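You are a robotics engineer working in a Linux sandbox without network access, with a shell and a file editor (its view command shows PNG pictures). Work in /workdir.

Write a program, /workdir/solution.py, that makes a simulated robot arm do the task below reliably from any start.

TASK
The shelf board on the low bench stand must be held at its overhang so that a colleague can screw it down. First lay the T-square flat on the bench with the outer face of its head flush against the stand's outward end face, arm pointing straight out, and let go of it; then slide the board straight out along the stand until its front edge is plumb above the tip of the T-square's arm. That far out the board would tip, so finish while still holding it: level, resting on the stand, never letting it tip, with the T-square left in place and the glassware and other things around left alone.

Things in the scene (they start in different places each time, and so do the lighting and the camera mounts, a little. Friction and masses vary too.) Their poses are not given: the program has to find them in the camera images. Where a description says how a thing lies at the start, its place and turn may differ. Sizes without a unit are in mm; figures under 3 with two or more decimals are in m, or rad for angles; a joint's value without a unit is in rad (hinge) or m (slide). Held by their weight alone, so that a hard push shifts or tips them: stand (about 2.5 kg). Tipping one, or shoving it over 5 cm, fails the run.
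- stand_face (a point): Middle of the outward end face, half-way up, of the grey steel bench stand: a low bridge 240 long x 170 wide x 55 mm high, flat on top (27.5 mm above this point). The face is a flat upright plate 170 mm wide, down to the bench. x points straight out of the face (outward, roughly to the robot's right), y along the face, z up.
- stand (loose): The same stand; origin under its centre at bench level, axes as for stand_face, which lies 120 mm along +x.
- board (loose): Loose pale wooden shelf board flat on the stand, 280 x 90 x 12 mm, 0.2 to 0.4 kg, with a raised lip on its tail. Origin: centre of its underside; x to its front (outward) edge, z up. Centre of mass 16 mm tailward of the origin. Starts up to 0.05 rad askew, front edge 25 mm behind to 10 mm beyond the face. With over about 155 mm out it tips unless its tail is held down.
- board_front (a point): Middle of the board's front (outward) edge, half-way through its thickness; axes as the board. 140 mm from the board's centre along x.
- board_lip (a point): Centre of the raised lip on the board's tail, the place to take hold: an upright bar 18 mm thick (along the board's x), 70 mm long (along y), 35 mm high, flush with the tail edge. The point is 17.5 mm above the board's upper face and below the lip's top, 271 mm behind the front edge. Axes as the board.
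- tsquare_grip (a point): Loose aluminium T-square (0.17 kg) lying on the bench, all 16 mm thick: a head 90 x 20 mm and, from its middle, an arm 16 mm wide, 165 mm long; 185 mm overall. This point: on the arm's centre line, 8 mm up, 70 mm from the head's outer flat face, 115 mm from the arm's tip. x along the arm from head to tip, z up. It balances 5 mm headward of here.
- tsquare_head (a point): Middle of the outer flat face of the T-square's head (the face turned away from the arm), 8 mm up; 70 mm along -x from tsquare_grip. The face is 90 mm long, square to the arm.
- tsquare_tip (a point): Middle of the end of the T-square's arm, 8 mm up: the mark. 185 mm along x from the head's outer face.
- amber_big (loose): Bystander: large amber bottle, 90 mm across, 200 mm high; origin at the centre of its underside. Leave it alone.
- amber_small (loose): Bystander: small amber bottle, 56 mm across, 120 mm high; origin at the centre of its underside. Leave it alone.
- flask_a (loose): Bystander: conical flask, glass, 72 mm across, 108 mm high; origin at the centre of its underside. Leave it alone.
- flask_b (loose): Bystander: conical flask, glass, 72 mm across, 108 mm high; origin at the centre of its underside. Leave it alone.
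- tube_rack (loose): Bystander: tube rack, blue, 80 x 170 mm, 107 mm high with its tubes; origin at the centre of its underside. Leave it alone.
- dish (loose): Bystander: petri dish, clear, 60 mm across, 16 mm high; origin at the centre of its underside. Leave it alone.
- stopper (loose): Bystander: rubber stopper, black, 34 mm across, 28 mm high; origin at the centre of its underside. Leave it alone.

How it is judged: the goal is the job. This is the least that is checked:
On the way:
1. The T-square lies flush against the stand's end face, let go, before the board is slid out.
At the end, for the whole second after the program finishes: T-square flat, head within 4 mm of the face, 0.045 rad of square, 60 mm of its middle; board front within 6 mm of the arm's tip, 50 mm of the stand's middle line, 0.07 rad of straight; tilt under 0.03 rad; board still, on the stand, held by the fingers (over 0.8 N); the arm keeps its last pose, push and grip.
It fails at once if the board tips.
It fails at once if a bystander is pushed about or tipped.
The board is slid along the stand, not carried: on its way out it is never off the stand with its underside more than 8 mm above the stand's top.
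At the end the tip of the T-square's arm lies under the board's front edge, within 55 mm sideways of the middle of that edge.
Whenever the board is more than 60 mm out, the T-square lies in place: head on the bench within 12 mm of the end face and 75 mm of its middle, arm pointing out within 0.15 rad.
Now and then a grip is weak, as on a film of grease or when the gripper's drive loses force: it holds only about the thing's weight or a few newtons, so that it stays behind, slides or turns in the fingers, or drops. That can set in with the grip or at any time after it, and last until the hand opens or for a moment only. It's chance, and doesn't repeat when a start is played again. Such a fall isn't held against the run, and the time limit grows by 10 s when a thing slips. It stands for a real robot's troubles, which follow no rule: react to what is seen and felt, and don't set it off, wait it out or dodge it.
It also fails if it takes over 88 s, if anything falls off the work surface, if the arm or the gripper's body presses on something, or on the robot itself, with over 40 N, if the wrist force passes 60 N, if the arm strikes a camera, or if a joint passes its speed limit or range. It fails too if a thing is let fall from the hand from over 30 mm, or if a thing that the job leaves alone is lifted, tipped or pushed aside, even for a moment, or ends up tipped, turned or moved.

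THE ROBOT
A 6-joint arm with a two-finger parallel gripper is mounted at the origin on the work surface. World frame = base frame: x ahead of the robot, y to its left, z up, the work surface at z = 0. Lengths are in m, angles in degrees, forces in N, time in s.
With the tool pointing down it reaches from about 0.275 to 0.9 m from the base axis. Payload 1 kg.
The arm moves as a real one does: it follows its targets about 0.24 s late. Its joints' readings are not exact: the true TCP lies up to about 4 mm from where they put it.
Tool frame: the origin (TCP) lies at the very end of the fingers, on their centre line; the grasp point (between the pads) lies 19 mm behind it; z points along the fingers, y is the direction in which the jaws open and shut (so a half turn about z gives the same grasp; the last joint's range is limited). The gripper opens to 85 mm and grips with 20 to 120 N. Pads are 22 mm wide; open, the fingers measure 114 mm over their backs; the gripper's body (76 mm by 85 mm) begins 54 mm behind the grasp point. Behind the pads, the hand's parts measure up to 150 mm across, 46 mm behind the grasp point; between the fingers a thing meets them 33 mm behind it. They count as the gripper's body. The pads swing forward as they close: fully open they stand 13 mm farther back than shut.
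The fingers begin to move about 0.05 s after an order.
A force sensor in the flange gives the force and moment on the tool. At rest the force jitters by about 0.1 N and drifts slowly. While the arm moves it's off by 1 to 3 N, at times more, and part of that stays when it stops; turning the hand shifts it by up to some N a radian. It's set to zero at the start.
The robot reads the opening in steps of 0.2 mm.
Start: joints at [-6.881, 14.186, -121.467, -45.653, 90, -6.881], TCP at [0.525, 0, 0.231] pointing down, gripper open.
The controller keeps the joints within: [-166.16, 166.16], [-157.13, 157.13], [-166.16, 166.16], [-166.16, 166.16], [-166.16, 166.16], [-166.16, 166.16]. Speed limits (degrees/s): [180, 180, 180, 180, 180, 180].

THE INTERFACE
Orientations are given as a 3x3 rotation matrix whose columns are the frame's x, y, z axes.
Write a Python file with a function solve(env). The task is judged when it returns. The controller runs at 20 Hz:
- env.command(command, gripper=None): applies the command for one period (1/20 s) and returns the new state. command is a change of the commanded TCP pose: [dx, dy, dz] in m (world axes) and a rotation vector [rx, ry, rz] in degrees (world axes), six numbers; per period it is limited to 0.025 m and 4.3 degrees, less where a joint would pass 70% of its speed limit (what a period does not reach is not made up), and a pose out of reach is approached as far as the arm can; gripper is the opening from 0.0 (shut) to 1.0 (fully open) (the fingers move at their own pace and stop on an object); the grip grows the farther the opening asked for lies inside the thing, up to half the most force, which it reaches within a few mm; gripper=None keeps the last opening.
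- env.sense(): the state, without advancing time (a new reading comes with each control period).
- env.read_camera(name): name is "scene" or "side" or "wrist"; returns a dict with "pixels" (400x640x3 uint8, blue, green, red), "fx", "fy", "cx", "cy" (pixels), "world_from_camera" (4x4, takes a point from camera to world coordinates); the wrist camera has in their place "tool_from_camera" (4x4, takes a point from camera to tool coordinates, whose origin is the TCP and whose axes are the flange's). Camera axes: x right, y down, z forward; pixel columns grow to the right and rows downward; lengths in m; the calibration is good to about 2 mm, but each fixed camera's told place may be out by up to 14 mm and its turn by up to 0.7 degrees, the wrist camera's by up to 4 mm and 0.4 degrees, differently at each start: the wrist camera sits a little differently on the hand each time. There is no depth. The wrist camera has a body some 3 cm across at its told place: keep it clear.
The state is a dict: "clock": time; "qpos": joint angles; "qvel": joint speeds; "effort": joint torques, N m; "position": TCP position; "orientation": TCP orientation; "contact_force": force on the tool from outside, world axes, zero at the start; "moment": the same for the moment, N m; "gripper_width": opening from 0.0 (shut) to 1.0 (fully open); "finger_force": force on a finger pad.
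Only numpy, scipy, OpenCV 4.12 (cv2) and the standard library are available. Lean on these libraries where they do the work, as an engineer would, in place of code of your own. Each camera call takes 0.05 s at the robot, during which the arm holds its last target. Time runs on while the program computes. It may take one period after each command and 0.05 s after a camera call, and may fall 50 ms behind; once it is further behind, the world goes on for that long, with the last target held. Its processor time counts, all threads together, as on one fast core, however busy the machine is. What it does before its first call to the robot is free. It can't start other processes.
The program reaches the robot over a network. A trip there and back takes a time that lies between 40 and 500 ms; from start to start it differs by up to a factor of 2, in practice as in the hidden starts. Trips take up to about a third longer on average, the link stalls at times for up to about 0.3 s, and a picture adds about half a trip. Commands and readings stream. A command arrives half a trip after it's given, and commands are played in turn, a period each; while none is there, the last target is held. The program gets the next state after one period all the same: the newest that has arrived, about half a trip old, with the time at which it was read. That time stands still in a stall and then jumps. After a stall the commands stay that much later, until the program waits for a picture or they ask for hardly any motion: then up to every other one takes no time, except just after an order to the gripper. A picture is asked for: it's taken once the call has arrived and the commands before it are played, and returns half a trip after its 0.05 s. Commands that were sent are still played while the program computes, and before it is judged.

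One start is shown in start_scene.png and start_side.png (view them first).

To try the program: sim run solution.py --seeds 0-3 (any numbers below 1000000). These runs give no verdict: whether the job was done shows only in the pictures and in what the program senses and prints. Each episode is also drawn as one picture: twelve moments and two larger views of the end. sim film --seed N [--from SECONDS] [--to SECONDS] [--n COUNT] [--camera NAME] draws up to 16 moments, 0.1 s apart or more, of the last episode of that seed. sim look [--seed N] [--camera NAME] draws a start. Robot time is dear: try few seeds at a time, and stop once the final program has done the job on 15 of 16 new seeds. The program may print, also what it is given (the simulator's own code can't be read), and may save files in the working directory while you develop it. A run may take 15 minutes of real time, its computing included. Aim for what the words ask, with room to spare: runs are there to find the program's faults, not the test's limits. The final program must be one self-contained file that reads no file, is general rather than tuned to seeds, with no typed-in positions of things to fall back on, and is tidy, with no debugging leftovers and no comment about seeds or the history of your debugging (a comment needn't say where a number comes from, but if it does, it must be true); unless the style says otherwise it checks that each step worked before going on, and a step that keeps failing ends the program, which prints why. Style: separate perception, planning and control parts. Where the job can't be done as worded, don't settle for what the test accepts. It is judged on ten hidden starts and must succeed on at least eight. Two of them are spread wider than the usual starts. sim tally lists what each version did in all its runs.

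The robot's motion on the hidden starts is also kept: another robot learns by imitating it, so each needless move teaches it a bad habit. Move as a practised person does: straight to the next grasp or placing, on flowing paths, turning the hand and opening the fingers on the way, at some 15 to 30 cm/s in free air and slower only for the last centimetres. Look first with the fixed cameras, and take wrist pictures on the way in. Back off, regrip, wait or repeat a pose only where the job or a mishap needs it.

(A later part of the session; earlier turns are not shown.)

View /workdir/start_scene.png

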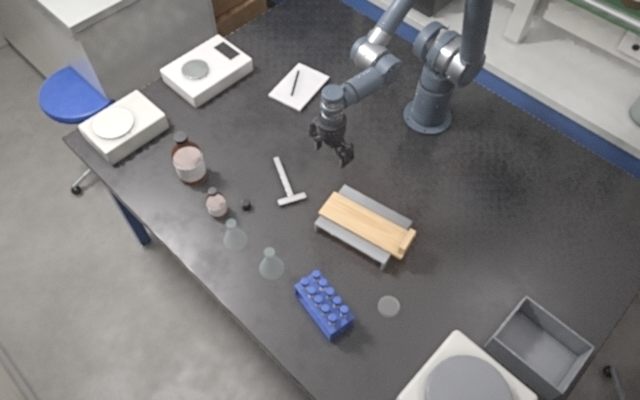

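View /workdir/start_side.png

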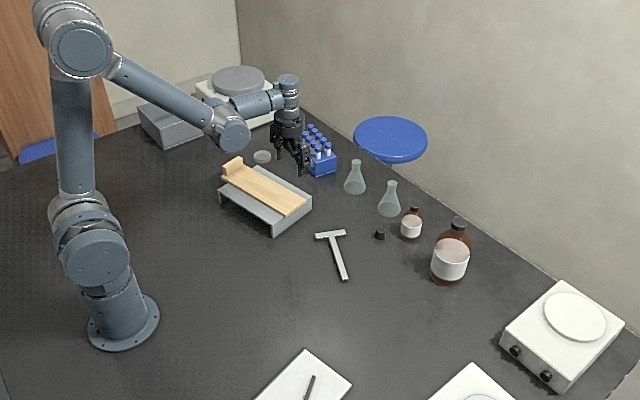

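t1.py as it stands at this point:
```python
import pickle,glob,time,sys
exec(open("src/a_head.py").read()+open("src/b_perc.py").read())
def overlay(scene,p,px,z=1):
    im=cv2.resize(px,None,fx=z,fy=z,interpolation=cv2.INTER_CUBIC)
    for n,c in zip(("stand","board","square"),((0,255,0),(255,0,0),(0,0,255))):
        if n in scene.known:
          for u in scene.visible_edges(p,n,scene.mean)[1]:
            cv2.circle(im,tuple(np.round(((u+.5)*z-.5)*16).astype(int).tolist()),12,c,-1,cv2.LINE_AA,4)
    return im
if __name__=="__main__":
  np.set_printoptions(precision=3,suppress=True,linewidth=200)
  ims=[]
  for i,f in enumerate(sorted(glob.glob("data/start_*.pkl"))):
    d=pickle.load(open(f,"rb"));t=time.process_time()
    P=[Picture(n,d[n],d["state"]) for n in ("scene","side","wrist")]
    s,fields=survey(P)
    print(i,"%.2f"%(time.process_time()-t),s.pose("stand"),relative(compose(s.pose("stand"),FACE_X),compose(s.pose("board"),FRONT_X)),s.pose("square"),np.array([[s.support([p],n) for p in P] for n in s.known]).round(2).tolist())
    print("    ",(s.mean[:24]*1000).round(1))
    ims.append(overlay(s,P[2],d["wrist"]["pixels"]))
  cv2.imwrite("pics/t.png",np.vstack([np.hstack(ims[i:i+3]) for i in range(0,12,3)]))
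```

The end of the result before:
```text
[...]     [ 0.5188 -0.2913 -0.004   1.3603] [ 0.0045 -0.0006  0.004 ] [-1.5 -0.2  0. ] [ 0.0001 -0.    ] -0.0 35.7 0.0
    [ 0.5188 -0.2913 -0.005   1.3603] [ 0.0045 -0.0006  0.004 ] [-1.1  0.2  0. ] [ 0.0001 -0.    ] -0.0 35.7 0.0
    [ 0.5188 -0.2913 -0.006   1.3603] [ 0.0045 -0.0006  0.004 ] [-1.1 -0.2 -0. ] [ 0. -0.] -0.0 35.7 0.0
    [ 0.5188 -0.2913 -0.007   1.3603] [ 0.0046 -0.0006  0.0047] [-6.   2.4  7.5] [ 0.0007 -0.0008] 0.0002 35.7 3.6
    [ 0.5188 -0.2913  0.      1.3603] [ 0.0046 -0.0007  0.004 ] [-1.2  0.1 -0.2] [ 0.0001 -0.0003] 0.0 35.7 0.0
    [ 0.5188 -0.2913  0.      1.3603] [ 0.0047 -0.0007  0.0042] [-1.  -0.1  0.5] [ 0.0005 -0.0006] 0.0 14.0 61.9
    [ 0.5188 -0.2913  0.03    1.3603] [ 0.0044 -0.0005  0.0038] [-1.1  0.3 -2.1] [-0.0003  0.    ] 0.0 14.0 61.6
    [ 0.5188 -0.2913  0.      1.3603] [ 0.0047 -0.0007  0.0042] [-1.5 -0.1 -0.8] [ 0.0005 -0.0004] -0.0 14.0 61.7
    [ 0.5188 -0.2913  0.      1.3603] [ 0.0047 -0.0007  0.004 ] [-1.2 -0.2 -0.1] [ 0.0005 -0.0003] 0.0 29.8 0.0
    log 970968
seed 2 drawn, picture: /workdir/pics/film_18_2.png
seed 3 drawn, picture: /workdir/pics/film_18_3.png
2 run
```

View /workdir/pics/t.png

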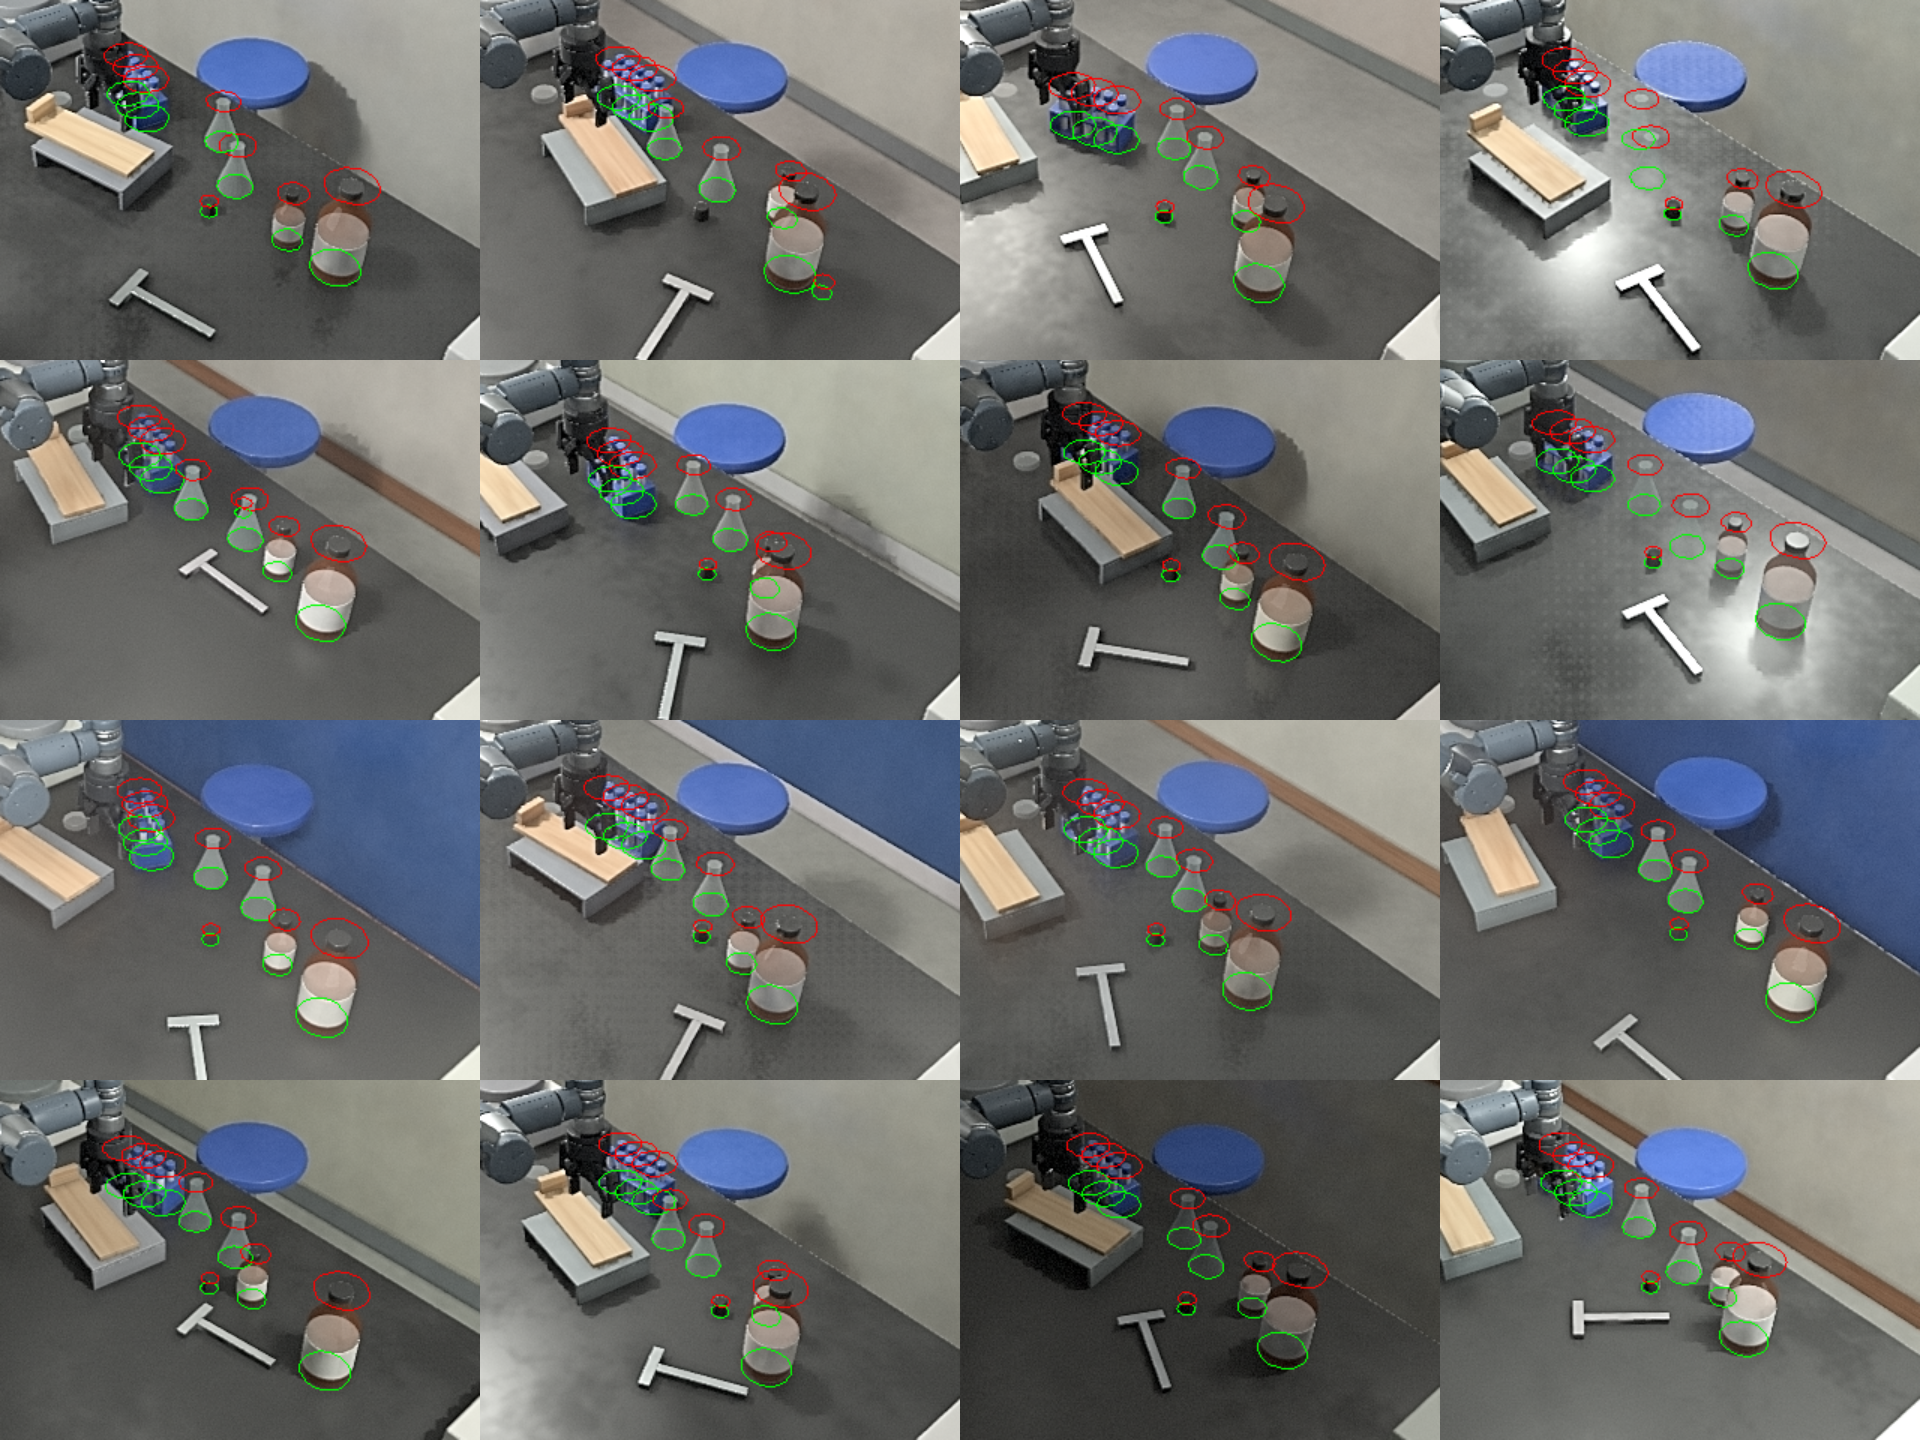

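```bash
cd /workdir; cat > t4.py <<'E'
from t1 import *
np.set_printoptions(precision=4,suppress=True,linewidth=200)
ims=[]
for tag in ("788278","970968"):
    R=pickle.load(open(f"data/run_{tag}.pkl","rb"));c=np.array([.525,0,.2313])
    for i,r in enumerate(R):
        if r[0]=="cmd": c=c+r[2][:3]
        st=r[1]
        if tag=="788278" and (i<14 or 36<i<62 or (r[0]=="cmd" and r[3]==0. and st["gripper_width"]>.1 and (st["finger_force"]<61))): print(i,r[0],round(st["clock"],3),c,st["position"],st["orientation"][:2,2],st["contact_force"].round(1),round(st["gripper_width"]*85,1),round(st["finger_force"],1))
    pics=[r for r in R if r[0]=="pic"];P=[Picture(r[2],r[3],r[1]) for r in pics]
    s,_=survey(P[:3]);print(s.mean[12:]*1000)
    for k in range(3,8):
        if k>=6: s.loosen("square",[.003,.003,.02,.001 if k==6 else .03,.01])
        if k==7: s.mean[33]+=.03
        s.update([P[k]],["square","stand"]);print(k,(s.mean[12:]*1000).round(1),s.support([P[k]],"square"))
        if k in(3,5,7): ims.append(overlay(s,P[k],pics[k][3]["pixels"]))
cv2.imwrite("pics/t.png",np.vstack([np.hstack(ims[i:i+3]) for i in (0,3)]))
E
python3 t4.py
```

View /workdir/pics/t.png

```text
0 sense 0.0 [0.525  0.     0.2313] [0.5205 0.0006 0.2273] [-0.0127  0.0016] [0. 0. 0.] 84.9 0.0
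1 pic 0.267 [0.525  0.     0.2313] [0.5205 0.0005 0.2274] [-0.0126  0.0015] [ 0.1 -0.2  0. ] 84.9 0.0
2 pic 0.575 [0.525  0.     0.2313] [0.5205 0.0006 0.2274] [-0.0127  0.0015] [-0.   0.   0.1] 84.9 0.0
3 pic 0.883 [0.525  0.     0.2313] [0.5205 0.0006 0.2274] [-0.0127  0.0015] [ 0.2 -0.1  0. ] 84.9 0.0
4 cmd 1.342 [ 0.5249 -0.0003  0.231 ] [0.5205 0.0006 0.2274] [-0.0127  0.0015] [ 0.1 -0.1  0.1] 84.9 0.0
5 cmd 1.392 [ 0.5247 -0.001   0.2302] [0.5205 0.0006 0.2274] [-0.0127  0.0015] [-0.  -0.2  0.1] 84.9 0.0
6 cmd 1.442 [ 0.5244 -0.0022  0.2288] [0.5205 0.0006 0.2273] [-0.0127  0.0015] [ 0.1 -0.1  0.1] 84.9 0.0
7 cmd 1.492 [ 0.5239 -0.0038  0.2269] [0.5205 0.0006 0.2273] [-0.0127  0.0015] [0.1 0.  0. ] 84.9 0.0
8 cmd 1.542 [ 0.5234 -0.0059  0.2245] [0.5205 0.0006 0.2274] [-0.0126  0.0015] [ 0.1 -0.2  0.2] 81.5 0.0
9 cmd 1.592 [ 0.5227 -0.0083  0.2217] [0.5205 0.0006 0.2274] [-0.0127  0.0015] [ 0.2 -0.2  0.2] 75.1 0.0
10 cmd 1.642 [ 0.522  -0.0111  0.2185] [0.5205 0.0006 0.2273] [-0.0127  0.0016] [ 0.2 -0.4 -0. ] 68.2 0.0
11 cmd 1.7 [ 0.5211 -0.0142  0.2149] [0.5208 0.0005 0.2275] [-0.0114  0.0014] [-0.3 -0.3 -0.2] 59.9 0.0
12 cmd 1.725 [ 0.5202 -0.0176  0.211 ] [0.5212 0.0005 0.2278] [-0.0097  0.0013] [-0.2 -0.2 -0.8] 56.3 0.0
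13 cmd 1.8 [ 0.5191 -0.0213  0.2067] [ 0.5229 -0.0008  0.2293] [-0.0023  0.0003] [-0.5 -0.1  0.1] 45.1 0.0
37 cmd 2.975 [ 0.4897 -0.1282  0.0835] [ 0.5011 -0.0934  0.1249] [ 0.002  -0.0006] [0.4 0.7 0.5] 35.7 0.0
38 cmd 3.042 [ 0.4891 -0.1306  0.0807] [ 0.4994 -0.0996  0.1178] [ 0.0019 -0.0007] [0.5 0.7 0.8] 35.7 0.0
39 cmd 3.1 [ 0.4885 -0.1326  0.0784] [ 0.498  -0.1047  0.1119] [ 0.0019 -0.0007] [ 0.3  1.6 -0.2] 35.7 0.0
40 cmd 3.15 [ 0.488  -0.1343  0.0765] [ 0.4969 -0.1089  0.107 ] [ 0.0019 -0.0007] [0.7 0.9 0.9] 35.7 0.0
41 cmd 3.192 [ 0.4877 -0.1355  0.0751] [ 0.496  -0.1123  0.1032] [ 0.0018 -0.0007] [-0.3  1.1  0.1] 35.7 0.0
42 cmd 3.242 [ 0.4875 -0.1362  0.0743] [ 0.4949 -0.1161  0.0988] [ 0.0018 -0.0007] [ 0.3  0.6 -0.1] 35.7 0.0
43 cmd 3.283 [ 0.4874 -0.1365  0.074 ] [ 0.4941 -0.119   0.0954] [ 0.0018 -0.0007] [ 0.3  1.3 -0.4] 35.7 0.0
44 pic 3.617 [ 0.4874 -0.1365  0.074 ] [ 0.4898 -0.1342  0.0779] [ 0.0017 -0.0008] [-0.2  1.   0.4] 35.7 0.0
45 cmd 3.667 [ 0.4874 -0.1365  0.074 ] [ 0.4894 -0.135   0.0769] [ 0.0019 -0.0008] [-0.1  1.   0.5] 35.7 0.0
46 cmd 3.708 [ 0.4874 -0.1365  0.074 ] [ 0.4891 -0.1354  0.0762] [ 0.0017 -0.0007] [-0.2  1.5  0.4] 35.7 0.0
47 cmd 3.75 [ 0.4874 -0.1365  0.074 ] [ 0.4887 -0.1357  0.0757] [ 0.0014 -0.0006] [-0.6  1.7  0.7] 35.7 0.0
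48 cmd 3.808 [ 0.4874 -0.1365  0.074 ] [ 0.4884 -0.136   0.0752] [ 0.0012 -0.0005] [-0.3  1.9  0.6] 35.7 0.0
49 cmd 3.85 [ 0.4874 -0.1365  0.074 ] [ 0.4883 -0.1361  0.075 ] [ 0.0011 -0.0005] [-0.2  1.8  0.9] 35.7 0.0
50 cmd 3.9 [ 0.4874 -0.1365  0.074 ] [ 0.4881 -0.1362  0.0747] [ 0.001  -0.0004] [-0.1  1.6  0.6] 35.7 0.0
51 cmd 3.958 [ 0.4874 -0.1365  0.074 ] [ 0.4879 -0.1363  0.0745] [ 0.0008 -0.0003] [-0.1  1.5  0.5] 35.7 0.0
52 cmd 4.008 [ 0.4874 -0.1365  0.074 ] [ 0.4878 -0.1363  0.0744] [ 0.0006 -0.0003] [0.4 1.6 0.5] 35.7 0.0
53 cmd 4.067 [ 0.4874 -0.1365  0.074 ] [ 0.4877 -0.1364  0.0743] [ 0.0005 -0.0002] [0.4 1.4 0.4] 35.7 0.0
54 cmd 4.108 [ 0.4874 -0.1365  0.074 ] [ 0.4877 -0.1364  0.0742] [ 0.0004 -0.0002] [0.2 1.7 0.7] 35.7 0.0
55 cmd 4.133 [ 0.4874 -0.1365  0.074 ] [ 0.4877 -0.1364  0.0742] [ 0.0004 -0.0001] [0.1 1.5 0.7] 35.7 0.0
56 cmd 4.208 [ 0.4874 -0.1365  0.074 ] [ 0.4876 -0.1364  0.0741] [ 0.0003 -0.0001] [0.1 1.6 0.8] 35.7 0.0
57 cmd 4.25 [ 0.4874 -0.1365  0.074 ] [ 0.4876 -0.1364  0.0741] [ 0.0002 -0.0001] [0.  1.4 0.5] 35.7 0.0
58 cmd 4.3 [ 0.4874 -0.1365  0.074 ] [ 0.4875 -0.1364  0.074 ] [ 0.0002 -0.    ] [0.3 1.2 0.6] 35.7 0.0
59 cmd 4.358 [ 0.4874 -0.1365  0.074 ] [ 0.4875 -0.1364  0.074 ] [ 0.0001 -0.    ] [0.3 1.4 0.7] 35.7 0.0
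60 cmd 4.408 [ 0.4874 -0.1365  0.074 ] [ 0.4875 -0.1364  0.074 ] [ 0.0001 -0.    ] [0.3 1.5 0.9] 35.7 0.0
61 cmd 4.458 [ 0.4874 -0.1365  0.074 ] [ 0.4875 -0.1364  0.074 ] [ 0.0001 -0.    ] [0.2 1.5 0.9] 35.7 0.0
406 cmd 21.483 [ 0.4874 -0.1365  0.004 ] [ 0.4875 -0.1365  0.004 ] [ 0.0002 -0.0001] [-0.2  1.5 -0.2] 35.7 0.0
407 cmd 21.517 [ 0.4874 -0.1365  0.004 ] [ 0.4875 -0.1365  0.004 ] [ 0.0002 -0.0001] [-0.2  1.4 -0.4] 35.7 0.0
408 cmd 21.583 [ 0.4874 -0.1365  0.004 ] [ 0.4875 -0.1365  0.004 ] [ 0.0001 -0.    ] [-0.3  1.5 -0.4] 35.7 0.0
409 cmd 21.617 [ 0.4874 -0.1365  0.004 ] [ 0.4875 -0.1365  0.004 ] [ 0.0001 -0.    ] [-0.   1.7 -0.2] 35.7 0.0
410 cmd 21.675 [ 0.4874 -0.1365  0.004 ] [ 0.4875 -0.1365  0.004 ] [ 0.0001 -0.    ] [ 0.   1.5 -0.3] 35.7 0.0
411 cmd 21.717 [ 0.4874 -0.1365  0.004 ] [ 0.4875 -0.1365  0.004 ] [ 0.0001 -0.    ] [-0.   1.3  0. ] 33.4 0.0
412 cmd 21.767 [ 0.4874 -0.1365  0.004 ] [ 0.4875 -0.1365  0.004 ] [ 0.0001 -0.    ] [-0.   1.4 -0.3] 26.2 0.0
413 cmd 21.825 [ 0.4874 -0.1365  0.004 ] [ 0.4873 -0.1364  0.0039] [-0.0002  0.    ] [-0.   1.4 -0.2] 17.5 0.0
[   -0.7094    -0.1593    -0.4121     0.5696     0.2378    -3.654      0.2656     0.7125     0.3469     0.5105    -0.521     11.4722   481.6519   247.1655 -1779.8166   494.0438   270.2285 -1824.7598
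   481.2468  -140.5946 -1912.9627    -0.0006    -0.0002]
3 [    0.6    -2.6    -1.5     2.4     1.4    -3.9    -0.2     2.      0.8     1.2    -0.5     8.2   484.4   245.8 -1779.4   496.8   268.8 -1824.4   484.2  -142.3 -1911.6    -0.     -0. ] 0.8484848484848485
4 [    0.6    -2.6    -1.5     2.5     1.5    -3.8    -0.2     2.      1.1     1.1    -0.9     8.7   484.5   245.8 -1779.4   496.9   268.9 -1824.4   484.3  -142.3 -1911.7    -0.     -0. ] 0.5441176470588235
5 [    0.2    -1.4    -1.8     7.7     3.8    -2.5    -0.5    -0.      1.2     8.8    -2.1     9.2   485.3   246.4 -1780.3   497.6   269.4 -1824.9   484.8  -141.9 -1913.7    -0.      0. ] 1.0
6 [    0.2    -1.4    -1.8     7.6     3.6    -2.6    -0.5    -0.      1.3     8.4    -1.7     9.    485.3   246.4 -1780.3   497.5   269.4 -1824.9   487.9  -143.  -1910.9    -0.2     1.3] 1.0
7 [    0.2    -1.4    -1.8     7.6     3.5    -2.6    -0.5    -0.      1.4     8.2    -1.5     9.    485.2   246.4 -1780.3   497.5   269.4 -1825.    488.4  -143.3 -1909.2    28.2     4.8] 0.9811320754716981
[   -0.4452    -0.5888     0.4265     1.376      2.8635    -2.5998     0.4271     0.4495    -0.5851    -2.2386    -0.9735    10.5405   546.8729    75.7222 -1533.9284   542.557    117.0023 -1568.5651
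   517.7711  -296.184  -1781.2933    -0.0041    -0.0007]
3 [    1.7    -3.     -0.5     2.8     5.     -2.5     0.3     2.9    -0.5    -1.8    -0.7     4.7   549.7    73.1 -1534.4   545.4   114.4 -1569.2   520.3  -299.4 -1779.9    -0.     -0. ] 0.734375
4 [    1.7    -2.9    -0.4     2.8     5.1    -2.4     0.4     2.9    -0.1    -1.7    -0.6     4.2   549.6    73.1 -1534.7   545.2   114.4 -1569.5   520.1  -299.4 -1780.3    -0.     -0. ] 0.2878787878787879
5 [    1.8    -2.8    -0.5     3.6     4.2    -2.6     1.      2.8     0.8    -1.4     3.      2.4   549.5    73.1 -1534.9   545.2   114.4 -1569.7   519.9  -299.3 -1779.7    -0.     -0. ] 0.24074074074074073
6 [    1.8    -2.8    -0.5     3.6     4.2    -2.6     1.      2.8     0.8    -1.4     3.      2.3   549.5    73.1 -1534.9   545.2   114.4 -1569.7   519.3  -299.9 -1776.2    -0.      0.1] 0.09803921568627451
7 [    1.8    -2.8    -0.5     3.6     4.2    -2.6     1.      2.8     0.8    -1.4     2.9     1.9   549.5    73.1 -1534.9   545.2   114.4 -1569.7   519.7  -299.4 -1761.9    29.1    -0.5] 0.23529411764705882
```

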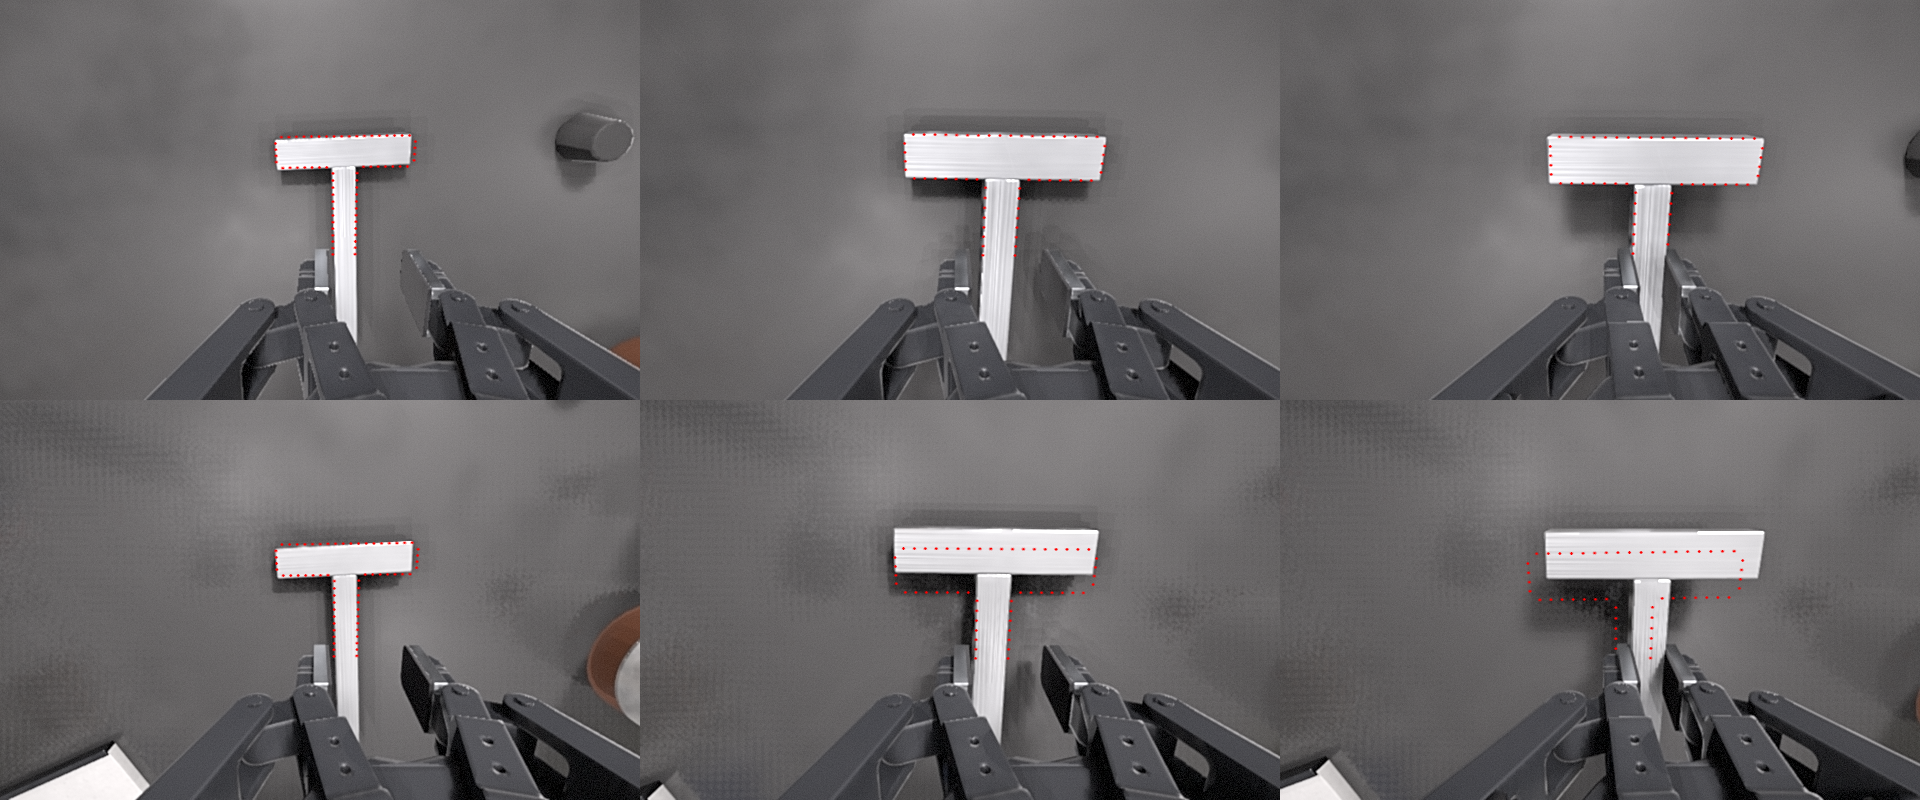

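```bash
cd /workdir; cat > t5.py <<'E'
from t1 import *
import copy
np.set_printoptions(precision=2,suppress=True,linewidth=200)
for tag in ("788278","970968"):
    R=pickle.load(open(f"data/run_{tag}.pkl","rb"))
    pics=[r for r in R if r[0]=="pic"];P=[Picture(r[2],r[3],r[1]) for r in pics]
    s,_=survey(P[:3]);print((s.mean[12:24]*1000),s.pose("square")*1000)
    for k in (4,5):
        s.update([P[k]],["square"],(16,10,6,4,3,2,2));print(k,(s.mean[12:24]*1000),s.pose("square")*1000,s.support([P[k]],"square"))
    s.loosen("arm",[.01]*3+[.001,.001,.03]);e0=s.mean[18:24].copy();s.update([P[3]],["square"],(16,10,6,4,3,2,2))
    print("moving",(s.mean[18:24]-e0)*1000,s.support([P[3]],"square"))
    i=[j for j,r in enumerate(R) if r is pics[3]][0]
    for r in R[i-3:i+3]: print(round(r[1]["clock"]-R[i][1]["clock"],3),(r[1]["position"]-R[i][1]["position"])*1000,1000*wrap(np.arctan2(*r[1]["orientation"][1::-1,0])-np.arctan2(*R[i][1]["orientation"][1::-1,0])),r[1]["qvel"])
E
python3 t5.py
```

```text
[-0.71 -0.16 -0.41  0.57  0.24 -3.65  0.27  0.71  0.35  0.51 -0.52 11.47] [  481.25  -140.59 -1912.96]
4 [-1.15 -1.31 -1.25  2.68  0.45 -3.64 -0.37  1.    1.92  0.55 -1.68 12.36] [  483.26  -140.52 -1913.1 ] 1.0
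5 [-1.07 -1.42 -1.28  2.35 -0.46 -3.98 -0.05  1.18  2.44 -1.03 -0.05 12.41] [  483.08  -140.54 -1913.  ] 1.0
moving [  0.91   4.24   5.52  -0.13  -0.07 -37.04] 1.0
-0.425 [ 6.18 21.9  25.28] -194.68228541526233 [ -9.19  15.5   -2.26 -17.59   0.09 -49.17]
-0.375 [ 5.13 18.11 20.91] -160.964578666134 [ -8.45  14.45  -1.82 -16.19  -0.14 -45.82]
-0.333 [ 4.32 15.16 17.51] -134.69037101980774 [ -8.02  14.07  -1.58 -15.36   0.04 -43.01]
0.0 [0. 0. 0.] 0.0 [ -2.44   4.1   -0.55  -4.87  -0.05 -12.98]
0.05 [-0.37 -0.79 -0.97] 7.677718046362969 [-1.83  2.87 -0.79 -3.44 -0.08 -9.02]
0.092 [-0.74 -1.21 -1.65] 12.301691982683938 [-1.42  2.18 -0.9  -2.7  -0.21 -6.73]
[-0.45 -0.59  0.43  1.38  2.86 -2.6   0.43  0.45 -0.59 -2.24 -0.97 10.54] [  517.77  -296.18 -1781.29]
4 [-0.77 -0.22  0.5   1.35  3.05 -2.41  0.47  0.09  2.08 -1.98 -1.08  9.66] [  517.35  -296.05 -1781.02] 1.0
5 [-0.75 -0.22  0.49  1.51  2.92 -2.44  0.52  0.05  2.51 -1.93 -0.44  9.47] [  517.34  -296.04 -1780.94] 1.0
moving [  0.17  10.55   5.83  -0.11   0.01 -45.93] 1.0
-0.517 [ 1.1  56.82 31.15] -262.42527299891805 [-15.54  18.47  11.    -7.59  -0.04 -62.46]
-0.492 [ 1.05 52.47 28.77] -242.28487798279775 [-15.15  18.11  11.03  -7.14   0.06 -60.51]
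-0.433 [ 0.9  42.8  23.48] -197.5608263961881 [-13.85  16.79  10.71  -6.02   0.07 -56.18]
0.0 [0. 0. 0.] 0.0 [ -2.37   3.3    2.62  -1.14  -0.08 -11.29]
0.067 [ 0.22 -1.77 -0.63] 8.169703069599521 [-1.34  1.93  1.52 -0.99  0.13 -6.86]
0.125 [ 0.38 -2.76 -0.93] 12.654389928321574 [-1.25  1.25  1.1  -0.65  0.05 -4.42]
```

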